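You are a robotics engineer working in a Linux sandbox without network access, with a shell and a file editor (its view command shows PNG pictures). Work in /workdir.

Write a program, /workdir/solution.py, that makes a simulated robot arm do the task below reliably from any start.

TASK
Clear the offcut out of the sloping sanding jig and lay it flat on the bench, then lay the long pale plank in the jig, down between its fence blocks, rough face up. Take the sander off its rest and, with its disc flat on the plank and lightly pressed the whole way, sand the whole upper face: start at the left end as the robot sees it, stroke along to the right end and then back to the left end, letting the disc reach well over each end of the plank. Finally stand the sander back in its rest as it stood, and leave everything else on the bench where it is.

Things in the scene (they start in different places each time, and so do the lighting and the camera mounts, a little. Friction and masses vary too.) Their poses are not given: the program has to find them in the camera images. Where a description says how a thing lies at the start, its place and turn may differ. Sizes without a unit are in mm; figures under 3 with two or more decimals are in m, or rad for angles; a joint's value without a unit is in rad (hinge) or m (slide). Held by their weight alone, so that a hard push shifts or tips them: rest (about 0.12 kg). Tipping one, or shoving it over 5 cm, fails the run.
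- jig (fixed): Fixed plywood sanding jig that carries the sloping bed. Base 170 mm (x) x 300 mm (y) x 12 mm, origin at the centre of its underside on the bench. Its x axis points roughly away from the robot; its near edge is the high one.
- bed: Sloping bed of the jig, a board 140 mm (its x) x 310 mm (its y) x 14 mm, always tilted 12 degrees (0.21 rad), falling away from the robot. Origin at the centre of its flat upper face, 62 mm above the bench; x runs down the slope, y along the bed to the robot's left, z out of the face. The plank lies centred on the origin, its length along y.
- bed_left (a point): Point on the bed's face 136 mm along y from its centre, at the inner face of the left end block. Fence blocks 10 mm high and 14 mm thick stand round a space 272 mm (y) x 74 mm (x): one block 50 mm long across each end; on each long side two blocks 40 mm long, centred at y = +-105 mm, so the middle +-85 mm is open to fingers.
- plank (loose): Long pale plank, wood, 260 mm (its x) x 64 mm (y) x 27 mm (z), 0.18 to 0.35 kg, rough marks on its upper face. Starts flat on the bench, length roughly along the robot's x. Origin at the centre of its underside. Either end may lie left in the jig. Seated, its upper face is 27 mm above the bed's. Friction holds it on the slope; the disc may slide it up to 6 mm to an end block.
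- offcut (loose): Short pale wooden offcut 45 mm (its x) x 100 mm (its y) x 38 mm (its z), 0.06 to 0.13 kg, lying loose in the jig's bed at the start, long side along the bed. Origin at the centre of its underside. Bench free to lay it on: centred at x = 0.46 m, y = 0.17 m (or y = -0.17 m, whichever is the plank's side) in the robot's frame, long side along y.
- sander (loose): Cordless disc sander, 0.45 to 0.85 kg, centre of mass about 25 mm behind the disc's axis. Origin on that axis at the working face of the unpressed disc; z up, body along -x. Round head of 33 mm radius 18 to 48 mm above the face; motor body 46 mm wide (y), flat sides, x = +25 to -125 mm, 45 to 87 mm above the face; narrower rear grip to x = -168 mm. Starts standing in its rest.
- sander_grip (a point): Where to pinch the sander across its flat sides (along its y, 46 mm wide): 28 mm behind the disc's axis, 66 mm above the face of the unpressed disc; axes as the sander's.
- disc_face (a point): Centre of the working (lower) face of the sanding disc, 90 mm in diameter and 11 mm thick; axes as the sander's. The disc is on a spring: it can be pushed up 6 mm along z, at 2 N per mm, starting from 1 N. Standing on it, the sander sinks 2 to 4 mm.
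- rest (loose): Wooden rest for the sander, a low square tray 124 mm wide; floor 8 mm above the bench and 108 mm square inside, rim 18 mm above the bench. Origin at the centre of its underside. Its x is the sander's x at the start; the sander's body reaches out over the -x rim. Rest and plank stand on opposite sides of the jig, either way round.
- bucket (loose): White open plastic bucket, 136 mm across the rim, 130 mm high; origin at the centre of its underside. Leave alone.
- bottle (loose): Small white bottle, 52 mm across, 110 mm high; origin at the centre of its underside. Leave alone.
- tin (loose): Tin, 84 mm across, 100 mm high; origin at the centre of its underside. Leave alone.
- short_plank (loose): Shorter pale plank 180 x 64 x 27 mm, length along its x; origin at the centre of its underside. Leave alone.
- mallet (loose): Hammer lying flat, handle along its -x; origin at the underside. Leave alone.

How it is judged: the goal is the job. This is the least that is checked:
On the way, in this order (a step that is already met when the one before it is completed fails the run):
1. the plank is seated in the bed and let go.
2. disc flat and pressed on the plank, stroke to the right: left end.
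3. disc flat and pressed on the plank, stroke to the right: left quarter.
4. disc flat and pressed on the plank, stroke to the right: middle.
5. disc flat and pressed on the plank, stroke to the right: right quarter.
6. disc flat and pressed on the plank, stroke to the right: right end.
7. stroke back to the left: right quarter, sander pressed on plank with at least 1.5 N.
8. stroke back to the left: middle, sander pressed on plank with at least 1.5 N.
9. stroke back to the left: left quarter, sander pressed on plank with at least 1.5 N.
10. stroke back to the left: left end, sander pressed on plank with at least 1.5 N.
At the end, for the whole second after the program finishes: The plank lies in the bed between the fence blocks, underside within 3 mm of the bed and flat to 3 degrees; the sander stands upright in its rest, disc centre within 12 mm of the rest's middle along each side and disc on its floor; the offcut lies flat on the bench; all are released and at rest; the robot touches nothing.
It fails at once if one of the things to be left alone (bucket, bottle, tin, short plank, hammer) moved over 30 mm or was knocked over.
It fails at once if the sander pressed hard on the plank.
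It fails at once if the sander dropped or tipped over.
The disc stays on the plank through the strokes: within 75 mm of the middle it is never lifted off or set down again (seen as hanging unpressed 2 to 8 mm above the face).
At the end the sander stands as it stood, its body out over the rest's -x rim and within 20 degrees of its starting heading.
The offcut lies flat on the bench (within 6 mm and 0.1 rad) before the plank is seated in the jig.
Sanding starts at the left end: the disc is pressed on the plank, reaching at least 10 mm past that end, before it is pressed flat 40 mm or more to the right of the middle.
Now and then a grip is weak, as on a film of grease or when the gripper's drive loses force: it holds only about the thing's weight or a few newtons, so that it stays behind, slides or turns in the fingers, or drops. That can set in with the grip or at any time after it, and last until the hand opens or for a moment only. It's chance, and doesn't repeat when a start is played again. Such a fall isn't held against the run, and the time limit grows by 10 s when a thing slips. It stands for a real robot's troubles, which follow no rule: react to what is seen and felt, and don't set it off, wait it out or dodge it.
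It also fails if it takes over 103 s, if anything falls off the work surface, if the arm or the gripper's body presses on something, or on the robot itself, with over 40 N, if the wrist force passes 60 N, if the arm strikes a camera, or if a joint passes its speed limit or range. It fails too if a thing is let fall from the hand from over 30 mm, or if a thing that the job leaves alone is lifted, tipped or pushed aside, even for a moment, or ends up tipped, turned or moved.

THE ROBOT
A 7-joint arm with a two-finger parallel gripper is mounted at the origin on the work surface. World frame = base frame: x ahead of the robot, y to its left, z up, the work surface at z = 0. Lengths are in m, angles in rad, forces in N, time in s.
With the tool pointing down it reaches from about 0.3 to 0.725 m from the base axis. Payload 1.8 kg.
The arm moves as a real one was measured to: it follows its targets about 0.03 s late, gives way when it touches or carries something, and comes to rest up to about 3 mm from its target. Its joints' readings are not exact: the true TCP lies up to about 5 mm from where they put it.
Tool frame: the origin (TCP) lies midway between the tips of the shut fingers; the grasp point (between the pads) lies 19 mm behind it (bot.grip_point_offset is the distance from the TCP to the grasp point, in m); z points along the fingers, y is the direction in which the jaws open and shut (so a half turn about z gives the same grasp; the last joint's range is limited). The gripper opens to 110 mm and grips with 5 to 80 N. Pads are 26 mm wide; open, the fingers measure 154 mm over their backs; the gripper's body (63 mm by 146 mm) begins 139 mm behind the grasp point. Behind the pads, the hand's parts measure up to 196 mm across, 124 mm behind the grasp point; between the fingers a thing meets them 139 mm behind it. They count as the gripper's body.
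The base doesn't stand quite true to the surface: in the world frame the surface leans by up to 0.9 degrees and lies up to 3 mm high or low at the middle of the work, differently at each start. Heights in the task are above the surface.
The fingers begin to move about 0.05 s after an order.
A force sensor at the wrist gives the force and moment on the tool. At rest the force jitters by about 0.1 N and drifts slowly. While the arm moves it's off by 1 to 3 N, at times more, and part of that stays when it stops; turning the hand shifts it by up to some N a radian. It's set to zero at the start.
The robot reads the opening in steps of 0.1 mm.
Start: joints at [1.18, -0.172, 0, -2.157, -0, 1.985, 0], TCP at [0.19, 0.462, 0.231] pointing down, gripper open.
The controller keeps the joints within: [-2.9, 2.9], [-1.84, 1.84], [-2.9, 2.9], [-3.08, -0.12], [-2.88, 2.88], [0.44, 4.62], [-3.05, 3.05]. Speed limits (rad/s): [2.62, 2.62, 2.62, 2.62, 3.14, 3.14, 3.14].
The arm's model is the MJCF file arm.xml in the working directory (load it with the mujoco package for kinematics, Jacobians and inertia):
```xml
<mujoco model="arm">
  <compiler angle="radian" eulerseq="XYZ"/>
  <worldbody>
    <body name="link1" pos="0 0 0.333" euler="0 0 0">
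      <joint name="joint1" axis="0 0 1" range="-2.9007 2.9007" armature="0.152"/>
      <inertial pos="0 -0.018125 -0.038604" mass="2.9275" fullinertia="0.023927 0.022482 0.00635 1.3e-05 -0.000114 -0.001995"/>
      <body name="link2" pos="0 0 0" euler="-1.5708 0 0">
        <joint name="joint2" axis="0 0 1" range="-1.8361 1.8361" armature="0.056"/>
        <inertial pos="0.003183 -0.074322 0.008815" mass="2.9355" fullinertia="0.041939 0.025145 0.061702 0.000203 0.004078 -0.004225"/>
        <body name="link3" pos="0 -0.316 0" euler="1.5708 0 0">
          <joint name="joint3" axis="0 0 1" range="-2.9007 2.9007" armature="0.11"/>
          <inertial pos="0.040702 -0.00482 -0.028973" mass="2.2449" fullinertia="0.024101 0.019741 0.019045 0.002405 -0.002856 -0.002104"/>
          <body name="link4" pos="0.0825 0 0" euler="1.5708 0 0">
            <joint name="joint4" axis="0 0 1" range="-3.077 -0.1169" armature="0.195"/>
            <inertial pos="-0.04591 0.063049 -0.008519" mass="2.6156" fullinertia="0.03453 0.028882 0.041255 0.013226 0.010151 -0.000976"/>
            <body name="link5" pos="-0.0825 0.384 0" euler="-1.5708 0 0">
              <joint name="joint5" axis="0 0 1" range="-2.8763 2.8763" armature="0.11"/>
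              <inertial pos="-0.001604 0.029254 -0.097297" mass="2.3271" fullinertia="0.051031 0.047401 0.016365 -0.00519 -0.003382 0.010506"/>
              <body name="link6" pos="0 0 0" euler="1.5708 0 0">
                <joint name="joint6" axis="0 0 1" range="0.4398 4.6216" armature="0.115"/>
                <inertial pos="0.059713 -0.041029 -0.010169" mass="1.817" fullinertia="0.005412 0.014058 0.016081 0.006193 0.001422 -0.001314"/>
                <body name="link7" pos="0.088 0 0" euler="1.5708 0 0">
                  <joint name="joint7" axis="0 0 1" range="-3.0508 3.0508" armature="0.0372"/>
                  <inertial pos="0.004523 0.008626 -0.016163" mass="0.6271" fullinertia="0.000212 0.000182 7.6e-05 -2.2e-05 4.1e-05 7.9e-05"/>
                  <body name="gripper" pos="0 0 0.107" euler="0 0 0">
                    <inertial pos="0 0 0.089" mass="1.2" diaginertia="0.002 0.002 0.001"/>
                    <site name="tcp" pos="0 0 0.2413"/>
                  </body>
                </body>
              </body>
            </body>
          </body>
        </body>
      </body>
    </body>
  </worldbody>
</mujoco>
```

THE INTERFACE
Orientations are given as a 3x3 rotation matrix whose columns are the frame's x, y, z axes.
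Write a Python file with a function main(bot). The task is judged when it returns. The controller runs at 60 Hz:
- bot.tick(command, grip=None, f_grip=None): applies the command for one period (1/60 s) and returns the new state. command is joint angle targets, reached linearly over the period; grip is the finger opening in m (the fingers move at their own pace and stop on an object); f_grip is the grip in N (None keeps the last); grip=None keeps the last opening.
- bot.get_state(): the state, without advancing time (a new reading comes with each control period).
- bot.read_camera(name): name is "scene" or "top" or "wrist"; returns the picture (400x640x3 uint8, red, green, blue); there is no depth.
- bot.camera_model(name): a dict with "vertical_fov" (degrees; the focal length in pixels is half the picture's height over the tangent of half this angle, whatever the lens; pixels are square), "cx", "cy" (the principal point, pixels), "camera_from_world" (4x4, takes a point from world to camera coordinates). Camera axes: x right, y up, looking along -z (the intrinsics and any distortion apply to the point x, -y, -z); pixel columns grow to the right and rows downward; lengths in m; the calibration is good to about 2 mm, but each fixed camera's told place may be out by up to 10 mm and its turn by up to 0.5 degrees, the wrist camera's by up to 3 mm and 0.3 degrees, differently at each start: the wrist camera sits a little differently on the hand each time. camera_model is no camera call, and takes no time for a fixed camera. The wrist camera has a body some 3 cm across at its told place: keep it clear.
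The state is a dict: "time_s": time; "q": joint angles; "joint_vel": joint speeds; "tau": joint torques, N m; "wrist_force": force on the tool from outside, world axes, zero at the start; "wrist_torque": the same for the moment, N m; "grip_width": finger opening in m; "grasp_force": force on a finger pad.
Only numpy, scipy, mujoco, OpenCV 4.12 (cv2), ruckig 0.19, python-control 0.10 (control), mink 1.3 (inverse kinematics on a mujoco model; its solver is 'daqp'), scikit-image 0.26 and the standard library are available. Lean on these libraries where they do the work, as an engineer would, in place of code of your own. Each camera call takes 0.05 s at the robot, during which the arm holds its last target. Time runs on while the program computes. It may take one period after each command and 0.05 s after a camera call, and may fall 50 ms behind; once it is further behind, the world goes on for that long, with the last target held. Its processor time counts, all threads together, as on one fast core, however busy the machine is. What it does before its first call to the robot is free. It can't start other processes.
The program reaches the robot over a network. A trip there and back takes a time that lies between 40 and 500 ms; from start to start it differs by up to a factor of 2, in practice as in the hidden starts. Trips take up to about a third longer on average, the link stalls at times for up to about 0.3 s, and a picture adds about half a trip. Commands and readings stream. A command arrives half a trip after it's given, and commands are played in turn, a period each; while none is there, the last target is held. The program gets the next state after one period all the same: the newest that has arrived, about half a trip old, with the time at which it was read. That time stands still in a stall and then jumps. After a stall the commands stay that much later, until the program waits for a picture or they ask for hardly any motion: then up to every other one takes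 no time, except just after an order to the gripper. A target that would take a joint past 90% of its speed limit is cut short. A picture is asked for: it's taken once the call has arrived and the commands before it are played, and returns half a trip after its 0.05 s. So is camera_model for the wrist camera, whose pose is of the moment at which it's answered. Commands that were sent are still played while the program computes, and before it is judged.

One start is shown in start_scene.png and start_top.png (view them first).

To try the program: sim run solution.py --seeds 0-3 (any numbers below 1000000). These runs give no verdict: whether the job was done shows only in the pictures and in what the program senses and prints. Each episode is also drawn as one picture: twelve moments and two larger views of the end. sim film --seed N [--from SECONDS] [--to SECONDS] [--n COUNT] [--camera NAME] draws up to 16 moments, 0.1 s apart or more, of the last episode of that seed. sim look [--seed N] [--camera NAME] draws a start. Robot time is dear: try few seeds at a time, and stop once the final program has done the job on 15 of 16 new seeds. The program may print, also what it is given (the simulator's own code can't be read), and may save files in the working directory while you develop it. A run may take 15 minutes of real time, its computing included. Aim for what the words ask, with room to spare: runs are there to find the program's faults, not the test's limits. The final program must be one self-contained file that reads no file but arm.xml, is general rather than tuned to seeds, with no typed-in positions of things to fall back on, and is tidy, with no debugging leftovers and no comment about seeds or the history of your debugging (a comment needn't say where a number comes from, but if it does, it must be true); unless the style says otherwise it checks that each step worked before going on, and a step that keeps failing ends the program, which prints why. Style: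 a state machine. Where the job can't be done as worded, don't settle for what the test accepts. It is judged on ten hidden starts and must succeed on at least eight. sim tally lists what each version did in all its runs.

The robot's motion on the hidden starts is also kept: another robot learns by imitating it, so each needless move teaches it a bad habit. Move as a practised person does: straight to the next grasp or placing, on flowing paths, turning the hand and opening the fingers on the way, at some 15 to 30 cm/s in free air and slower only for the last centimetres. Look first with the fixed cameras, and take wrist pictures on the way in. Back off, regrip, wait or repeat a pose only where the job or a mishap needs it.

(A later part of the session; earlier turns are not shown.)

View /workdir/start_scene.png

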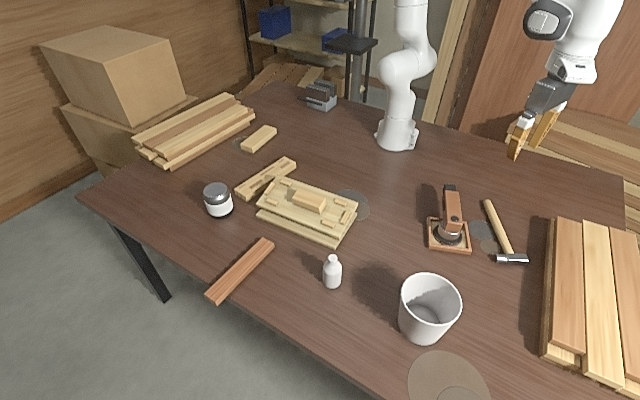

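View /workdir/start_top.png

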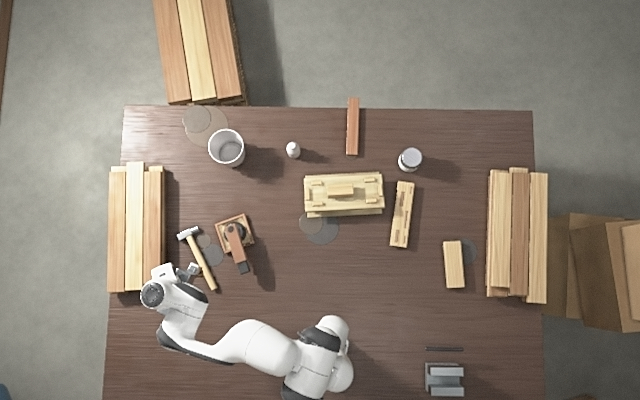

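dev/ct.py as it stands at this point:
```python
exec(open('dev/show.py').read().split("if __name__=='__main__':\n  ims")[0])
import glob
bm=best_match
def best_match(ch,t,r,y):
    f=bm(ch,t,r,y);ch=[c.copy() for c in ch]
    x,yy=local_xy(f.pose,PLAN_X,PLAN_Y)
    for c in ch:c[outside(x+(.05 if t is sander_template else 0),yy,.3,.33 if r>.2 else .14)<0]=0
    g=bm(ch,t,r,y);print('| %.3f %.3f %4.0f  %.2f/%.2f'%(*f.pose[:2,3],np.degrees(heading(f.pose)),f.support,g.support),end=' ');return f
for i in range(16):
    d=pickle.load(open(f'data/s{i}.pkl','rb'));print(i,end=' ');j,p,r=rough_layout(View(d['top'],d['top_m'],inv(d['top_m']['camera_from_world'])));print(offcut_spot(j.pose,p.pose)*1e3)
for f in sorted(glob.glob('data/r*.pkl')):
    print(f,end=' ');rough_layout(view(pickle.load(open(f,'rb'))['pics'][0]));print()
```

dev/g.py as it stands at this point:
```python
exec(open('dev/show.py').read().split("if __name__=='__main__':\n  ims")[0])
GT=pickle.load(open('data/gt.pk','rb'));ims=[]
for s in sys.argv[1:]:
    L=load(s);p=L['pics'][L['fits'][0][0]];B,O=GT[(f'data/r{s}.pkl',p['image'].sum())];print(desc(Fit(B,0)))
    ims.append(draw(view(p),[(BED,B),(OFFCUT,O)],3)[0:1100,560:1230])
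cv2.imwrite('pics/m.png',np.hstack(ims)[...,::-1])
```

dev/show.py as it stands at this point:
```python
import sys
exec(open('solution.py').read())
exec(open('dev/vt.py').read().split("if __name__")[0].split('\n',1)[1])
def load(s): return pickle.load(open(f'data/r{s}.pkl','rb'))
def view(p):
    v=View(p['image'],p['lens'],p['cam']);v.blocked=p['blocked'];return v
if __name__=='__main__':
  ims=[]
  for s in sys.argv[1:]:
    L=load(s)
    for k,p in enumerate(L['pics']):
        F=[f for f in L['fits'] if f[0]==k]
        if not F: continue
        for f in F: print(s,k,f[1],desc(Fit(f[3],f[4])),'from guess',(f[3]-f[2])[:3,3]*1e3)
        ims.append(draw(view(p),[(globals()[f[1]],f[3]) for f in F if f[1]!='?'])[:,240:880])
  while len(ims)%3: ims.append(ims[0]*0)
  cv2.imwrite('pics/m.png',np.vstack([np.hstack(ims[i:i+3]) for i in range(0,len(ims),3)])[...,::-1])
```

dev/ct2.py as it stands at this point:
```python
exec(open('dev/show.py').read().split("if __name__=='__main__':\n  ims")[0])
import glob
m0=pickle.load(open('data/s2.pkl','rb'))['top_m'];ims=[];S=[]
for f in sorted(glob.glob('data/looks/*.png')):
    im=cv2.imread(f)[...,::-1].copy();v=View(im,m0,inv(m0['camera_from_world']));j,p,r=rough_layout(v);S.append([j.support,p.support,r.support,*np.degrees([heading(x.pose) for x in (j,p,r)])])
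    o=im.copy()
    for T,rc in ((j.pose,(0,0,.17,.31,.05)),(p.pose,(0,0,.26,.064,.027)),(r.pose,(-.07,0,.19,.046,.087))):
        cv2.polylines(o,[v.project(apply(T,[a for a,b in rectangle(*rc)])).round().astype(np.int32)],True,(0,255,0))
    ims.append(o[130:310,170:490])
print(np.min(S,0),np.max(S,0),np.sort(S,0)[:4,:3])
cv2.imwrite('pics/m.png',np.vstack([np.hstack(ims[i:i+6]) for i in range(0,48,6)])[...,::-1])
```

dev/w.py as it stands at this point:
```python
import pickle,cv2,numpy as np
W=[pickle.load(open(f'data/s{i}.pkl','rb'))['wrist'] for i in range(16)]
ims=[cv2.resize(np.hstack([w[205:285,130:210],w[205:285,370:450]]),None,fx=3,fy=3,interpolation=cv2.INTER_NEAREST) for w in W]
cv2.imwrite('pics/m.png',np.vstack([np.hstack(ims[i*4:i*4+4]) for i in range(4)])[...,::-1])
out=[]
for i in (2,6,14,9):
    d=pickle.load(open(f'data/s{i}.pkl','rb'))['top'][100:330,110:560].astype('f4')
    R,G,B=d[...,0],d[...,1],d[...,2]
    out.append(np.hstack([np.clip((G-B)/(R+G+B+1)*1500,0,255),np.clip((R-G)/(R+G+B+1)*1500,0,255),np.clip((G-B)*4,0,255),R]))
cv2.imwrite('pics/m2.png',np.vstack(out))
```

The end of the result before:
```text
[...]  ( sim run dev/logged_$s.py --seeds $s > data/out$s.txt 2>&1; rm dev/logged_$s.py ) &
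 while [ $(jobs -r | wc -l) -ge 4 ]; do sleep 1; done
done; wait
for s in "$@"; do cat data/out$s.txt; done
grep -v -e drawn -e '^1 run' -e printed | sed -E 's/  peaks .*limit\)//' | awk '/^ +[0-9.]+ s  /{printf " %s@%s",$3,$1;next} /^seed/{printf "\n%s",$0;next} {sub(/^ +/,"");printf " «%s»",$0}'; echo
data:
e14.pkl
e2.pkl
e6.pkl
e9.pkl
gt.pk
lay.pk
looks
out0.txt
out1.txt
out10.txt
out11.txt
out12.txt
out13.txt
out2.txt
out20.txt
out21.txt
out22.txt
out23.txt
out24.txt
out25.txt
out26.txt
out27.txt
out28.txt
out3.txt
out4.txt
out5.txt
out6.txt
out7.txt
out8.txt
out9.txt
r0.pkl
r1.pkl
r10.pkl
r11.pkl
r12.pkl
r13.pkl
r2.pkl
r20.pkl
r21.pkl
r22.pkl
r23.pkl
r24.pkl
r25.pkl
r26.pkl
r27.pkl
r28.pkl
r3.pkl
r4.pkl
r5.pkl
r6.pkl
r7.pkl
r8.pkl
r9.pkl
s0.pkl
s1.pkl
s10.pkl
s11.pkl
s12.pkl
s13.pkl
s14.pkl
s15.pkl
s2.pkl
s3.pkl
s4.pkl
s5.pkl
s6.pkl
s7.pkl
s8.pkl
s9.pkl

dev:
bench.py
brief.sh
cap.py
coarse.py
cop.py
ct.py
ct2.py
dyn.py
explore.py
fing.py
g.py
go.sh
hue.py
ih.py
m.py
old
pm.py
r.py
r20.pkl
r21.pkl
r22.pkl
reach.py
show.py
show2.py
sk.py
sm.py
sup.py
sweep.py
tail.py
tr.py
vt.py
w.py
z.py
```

```bash
cd /workdir && sed -n 279,346p solution.py; python dev/ct.py
```

```text
        offset, strength = self.nearest_edges(*self.edges(shape, T, seen), 3)
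        # Wood grain mimics the edges that run one way, so those that run the other way count alike.
        borne_out = shape.weights[seen] * ((np.abs(offset) < 1.2) & (strength > 0.035))
        along_x = np.abs(shape.tangents[seen, 0]) > 0.7
        shares = [borne_out[way].sum() / (shape.weights[seen][way].sum() + 1) for way in (along_x, ~along_x)]
        return Fit(T, np.sqrt(np.prod(shares)) * min(1, 5 * len(seen) / len(shape.points)))

    def nearest_edges(self, pixels, normals, reach):
        """Along each normal, the distance to the clearest edge close by, and its strength."""
        s = np.arange(-reach - 1, reach + 1.01, 0.5)
        line = (pixels[:, None] + s[:, None] * normals[:, None]).astype(np.float32)
        along = (normals[:, None, ::-1] * (1, -1)).astype(np.float32)
        profile = np.mean([cv2.remap(self.features, line + k * along, None, cv2.INTER_LINEAR,
                                     borderMode=cv2.BORDER_REPLICATE) for k in (-3, -1, 1, 3)], axis=0)
        slope = np.linalg.norm(profile[:, 2:] - profile[:, :-2], axis=2)
        before, here, after = slope[:, :-2], slope[:, 1:-1], slope[:, 2:]
        s = s[2:-2]
        merit = here * (here >= before) * (here >= after) * np.exp(-0.5 * (s / reach) ** 2)
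        pick = np.arange(len(pixels)), merit.argmax(1)
        shift = 0.25 * (before - after)[pick] / np.minimum((before - 2 * here + after)[pick], -1e-6)
        return s[pick[1]] + np.clip(shift, -0.25, 0.25), here[pick] * (merit[pick] > 0)

    def locate(self, shape, guess, span, turn, freedom, others=(), heights=(0.0, 0.007, -0.007)):
        """Search round a guess and refine, at other heights too and round the best so far, until the fit is clear."""
        def attempt(T, span, turn):
            return self.refine(shape, self.search(shape, T, span, turn, others), freedom, others)

        rough = best_fit(attempt(guess @ pose(z=z), span, turn) for z in heights)
        if rough.support > CLEAR_FIT or len(heights) == 1:
            return rough
        return best_fit([rough] + [attempt(rough.pose @ pose(z=0.6 * z), 0.008, 0.02) for z in heights])


# How far a guess may be out: three slides and three turns in the thing's frame.
STANDING = (0.02, 0.02, 0.005, 0.008, 0.008, 0.2)       # on the bench
ROCKING = (0.02, 0.02, 0.005, 0.008, 0.03, 0.2)         # the sander, which leans back on its disc
IN_PLANE = (0.02, 0.02, 0.0005, 0.002, 0.002, 0.2)      # on a face that has been measured
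LYING = (0.02, 0.02, 0.0015, 0.02, 0.02, 0.2)           # on things whose heights are known
PLACED = (0.02, 0.02, 0.004, 0.03, 0.03, 0.2)           # the plank, which may have caught on a fence block
TUMBLED = (0.02, 0.02, 0.01, 0.05, 0.05, 0.2)           # wherever it came to rest
PINCHED = (0.01, 0.002, 0.01, 0.005, 0.1, 0.005)        # between the fingers


# ---------------------------------------------------------------- finding things in a plan of the bench

CELL = 0.005
PLAN_X, PLAN_Y = np.meshgrid(np.arange(0.10, 0.76, CELL), np.arange(-0.60, 0.60, CELL), indexing="ij")


def plan_of(view, z):
    """The picture laid out on the level plane at height z; black where it shows nothing."""
    return view.colours(np.dstack([PLAN_X, PLAN_Y, np.full_like(PLAN_X, z)]))


def paleness(plan):
    """1 on pale wood, 0 on the bench, on glare and on white things."""
    yellow = plan[..., 1] - plan[..., 2]
    bench, wood = np.percentile(yellow, [50, 96])
    return np.clip((yellow - bench) / (wood - bench) * 3.5 - 1.0, 0, 1).astype(np.float32)


def local_xy(T, x, y):
    c, s = np.cos(heading(T)), np.sin(heading(T))
    return c * (x - T[0, 3]) + s * (y - T[1, 3]), c * (y - T[1, 3]) - s * (x - T[0, 3])


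def outside(x, y, length, width):
    """How far points lie outside a centred rectangle (negative inside it)."""
0 | 0.565 -0.025   -8  0.92/0.38 | 0.430 -0.325    0  0.97/0.40 | 0.500 0.360   12  0.64/0.42 [ 390. -170.]
1 | 0.555 0.090    8  0.86/0.39 | 0.460 -0.270    5  0.95/0.45 | 0.405 0.355  -12  0.88/0.35 [ 450. -135.]
2 | 0.580 -0.050   -8  0.89/0.24 | 0.515 0.300    5  0.96/0.28 | 0.510 -0.290   -6  0.69/0.19 [460. 170.]
3 | 0.605 -0.040    0  0.91/0.39 | 0.480 -0.290   -5  0.97/0.17 | 0.390 0.515   -6  0.60/0.57 [ 450. -150.]
4 | 0.605 0.000   -8  0.89/0.23 | 0.465 0.370   15  0.96/0.44 | 0.475 -0.335   24  0.80/0.28 [460. 170.]
5 | 0.615 -0.015   -4  0.91/0.24 | 0.445 0.360   10  0.97/0.48 | 0.535 -0.315   18  0.80/0.08 [460. 170.]
6 | 0.580 -0.025    0  0.92/0.29 | 0.555 -0.290  -15  0.96/0.56 | 0.440 0.360   18  0.70/0.37 [ 425. -150.]
7 | 0.585 0.015   -4  0.90/0.23 | 0.490 0.300  -10  0.94/0.54 | 0.555 -0.365    0  0.56/0.10 [440. 170.]
8 | 0.600 -0.015    4  0.91/0.29 | 0.500 -0.310  -10  0.97/0.07 | 0.495 0.255   18  0.53/0.50 [ 455. -170.]
9 | 0.575 -0.055    4  0.91/0.31 | 0.525 -0.310    5  0.97/0.45 | 0.485 0.335   24  0.69/0.26 [ 425. -170.]
10 | 0.600 -0.010   -8  0.90/0.24 | 0.550 -0.275   20  0.97/0.44 | 0.530 0.315   18  0.78/0.27 [ 425. -170.]
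11 | 0.565 -0.050   -8  0.92/0.24 | 0.510 -0.370  -15  0.96/0.31 | 0.395 0.370  -18  0.76/0.44 [ 395. -145.]
12 | 0.610 0.035   -4  0.89/0.35 | 0.470 -0.275  -10  0.94/0.57 | 0.465 0.380   -6  0.86/0.33 [ 445. -135.]
13 | 0.630 -0.030   -4  0.90/0.26 | 0.460 0.310  -10  0.96/0.39 | 0.495 -0.290   18  0.65/0.12 [460. 170.]
14 | 0.580 0.045    8  0.91/0.36 | 0.425 -0.340    0  0.96/0.50 | 0.520 0.365   -6  0.80/0.25 [ 460. -170.]
15 | 0.605 0.075   -8  0.90/0.27 | 0.480 0.305   10  0.95/0.20 | 0.500 -0.280  -18  0.65/0.09 [460. 165.]
data/r0.pkl | 0.565 -0.025   -8  0.92/0.38 | 0.430 -0.325    0  0.97/0.40 | 0.500 0.360   12  0.64/0.42 
data/r1.pkl | 0.555 0.090    8  0.86/0.39 | 0.460 -0.270    5  0.95/0.45 | 0.405 0.355  -12  0.88/0.35 
data/r10.pkl | 0.600 -0.010   -8  0.90/0.24 | 0.550 -0.275   20  0.97/0.44 | 0.530 0.315   18  0.78/0.27 
data/r11.pkl | 0.565 -0.050   -8  0.92/0.24 | 0.510 -0.370  -15  0.96/0.31 | 0.395 0.370  -18  0.76/0.44 
data/r12.pkl | 0.610 0.035   -4  0.89/0.35 | 0.470 -0.275  -10  0.94/0.57 | 0.465 0.380   -6  0.86/0.33 
data/r13.pkl | 0.630 -0.030   -4  0.90/0.26 | 0.460 0.310  -10  0.96/0.39 | 0.495 -0.290   18  0.65/0.12 
data/r2.pkl | 0.580 -0.050   -8  0.89/0.24 | 0.515 0.300    5  0.96/0.28 | 0.510 -0.290   -6  0.69/0.19 
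data/r20.pkl | 0.565 -0.015    0  0.88/0.23 | 0.445 0.280    5  0.96/0.05 | 0.470 -0.290  -24  0.79/0.13 
data/r21.pkl | 0.605 0.050   -8  0.84/0.23 | 0.505 0.295  -15  0.97/0.23 | 0.500 -0.245   18  0.79/0.18 
data/r22.pkl | 0.570 -0.065    0  0.90/0.31 | 0.530 -0.325   10  0.97/0.38 | 0.555 0.295  -12  0.62/0.11 
data/r23.pkl | 0.585 -0.010   -8  0.88/0.27 | 0.550 -0.365    0  0.97/0.39 | 0.435 0.335   -6  0.67/0.54 
data/r24.pkl | 0.565 0.025    0  0.90/0.24 | 0.515 -0.250   15  0.96/0.41 | 0.415 0.385   18  0.73/0.18 
data/r25.pkl | 0.575 0.010    0  0.92/0.26 | 0.480 0.270   10  0.96/0.63 | 0.490 -0.375  -18  0.47/0.08 
data/r26.pkl | 0.570 -0.015    4  0.90/0.24 | 0.485 -0.250    5  0.96/0.56 | 0.515 0.340  -12  0.80/0.30 
data/r27.pkl | 0.610 0.025   -4  0.91/0.27 | 0.515 -0.270   -5  0.97/0.38 | 0.430 0.310   -6  0.60/0.60 
data/r28.pkl | 0.575 0.045   -8  0.90/0.21 | 0.560 0.385    0  0.96/0.35 | 0.570 -0.305   24  0.84/0.17 
data/r3.pkl | 0.605 -0.040    0  0.91/0.39 | 0.480 -0.290   -5  0.97/0.17 | 0.390 0.515   -6  0.60/0.57 
data/r4.pkl | 0.605 0.000   -8  0.89/0.23 | 0.465 0.370   15  0.96/0.44 | 0.475 -0.335   24  0.80/0.28 
data/r5.pkl | 0.615 -0.015   -4  0.91/0.24 | 0.445 0.360   10  0.97/0.48 | 0.535 -0.315   18  0.80/0.08 
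data/r6.pkl | 0.580 -0.025    0  0.92/0.29 | 0.555 -0.290  -15  0.96/0.56 | 0.440 0.360   18  0.70/0.37 
data/r7.pkl | 0.585 0.015   -4  0.90/0.23 | 0.490 0.300  -10  0.94/0.54 | 0.555 -0.365    0  0.56/0.10 
data/r8.pkl | 0.600 -0.015    4  0.91/0.29 | 0.500 -0.310  -10  0.97/0.07 | 0.495 0.255   18  0.53/0.50 
data/r9.pkl | 0.575 -0.055    4  0.91/0.31 | 0.525 -0.310    5  0.97/0.45 | 0.485 0.335   24  0.69/0.26
```

```bash
cd /workdir && cat > dev/ch.py <<'E'
exec(open('dev/show.py').read().split("if __name__=='__main__':\n  ims")[0])
m0=pickle.load(open('data/s2.pkl','rb'))['top_m']
import glob
def V(k):
    if k<100:
        d=pickle.load(open(f'data/s{k}.pkl','rb'));return View(d['top'],d['top_m'],inv(d['top_m']['camera_from_world']))
    f=glob.glob(f'data/looks/*{k}.png')[0];return View(cv2.imread(f)[...,::-1].copy(),m0,inv(m0['camera_from_world']))
if __name__=='__main__':
  rows=[]
  for k in (3,8,129,107):
    v=V(k);c=sander_channels(v);rows.append(np.hstack([plan_of(v,.09)[::-1,::-1],255*np.dstack(c)[::-1,::-1]]))
  cv2.imwrite('pics/m.png',cv2.resize(np.vstack(rows).astype('u1')[...,::-1],None,fx=2.2,fy=2.2))
E
python dev/ch.py
```

View /workdir/pics/m.png

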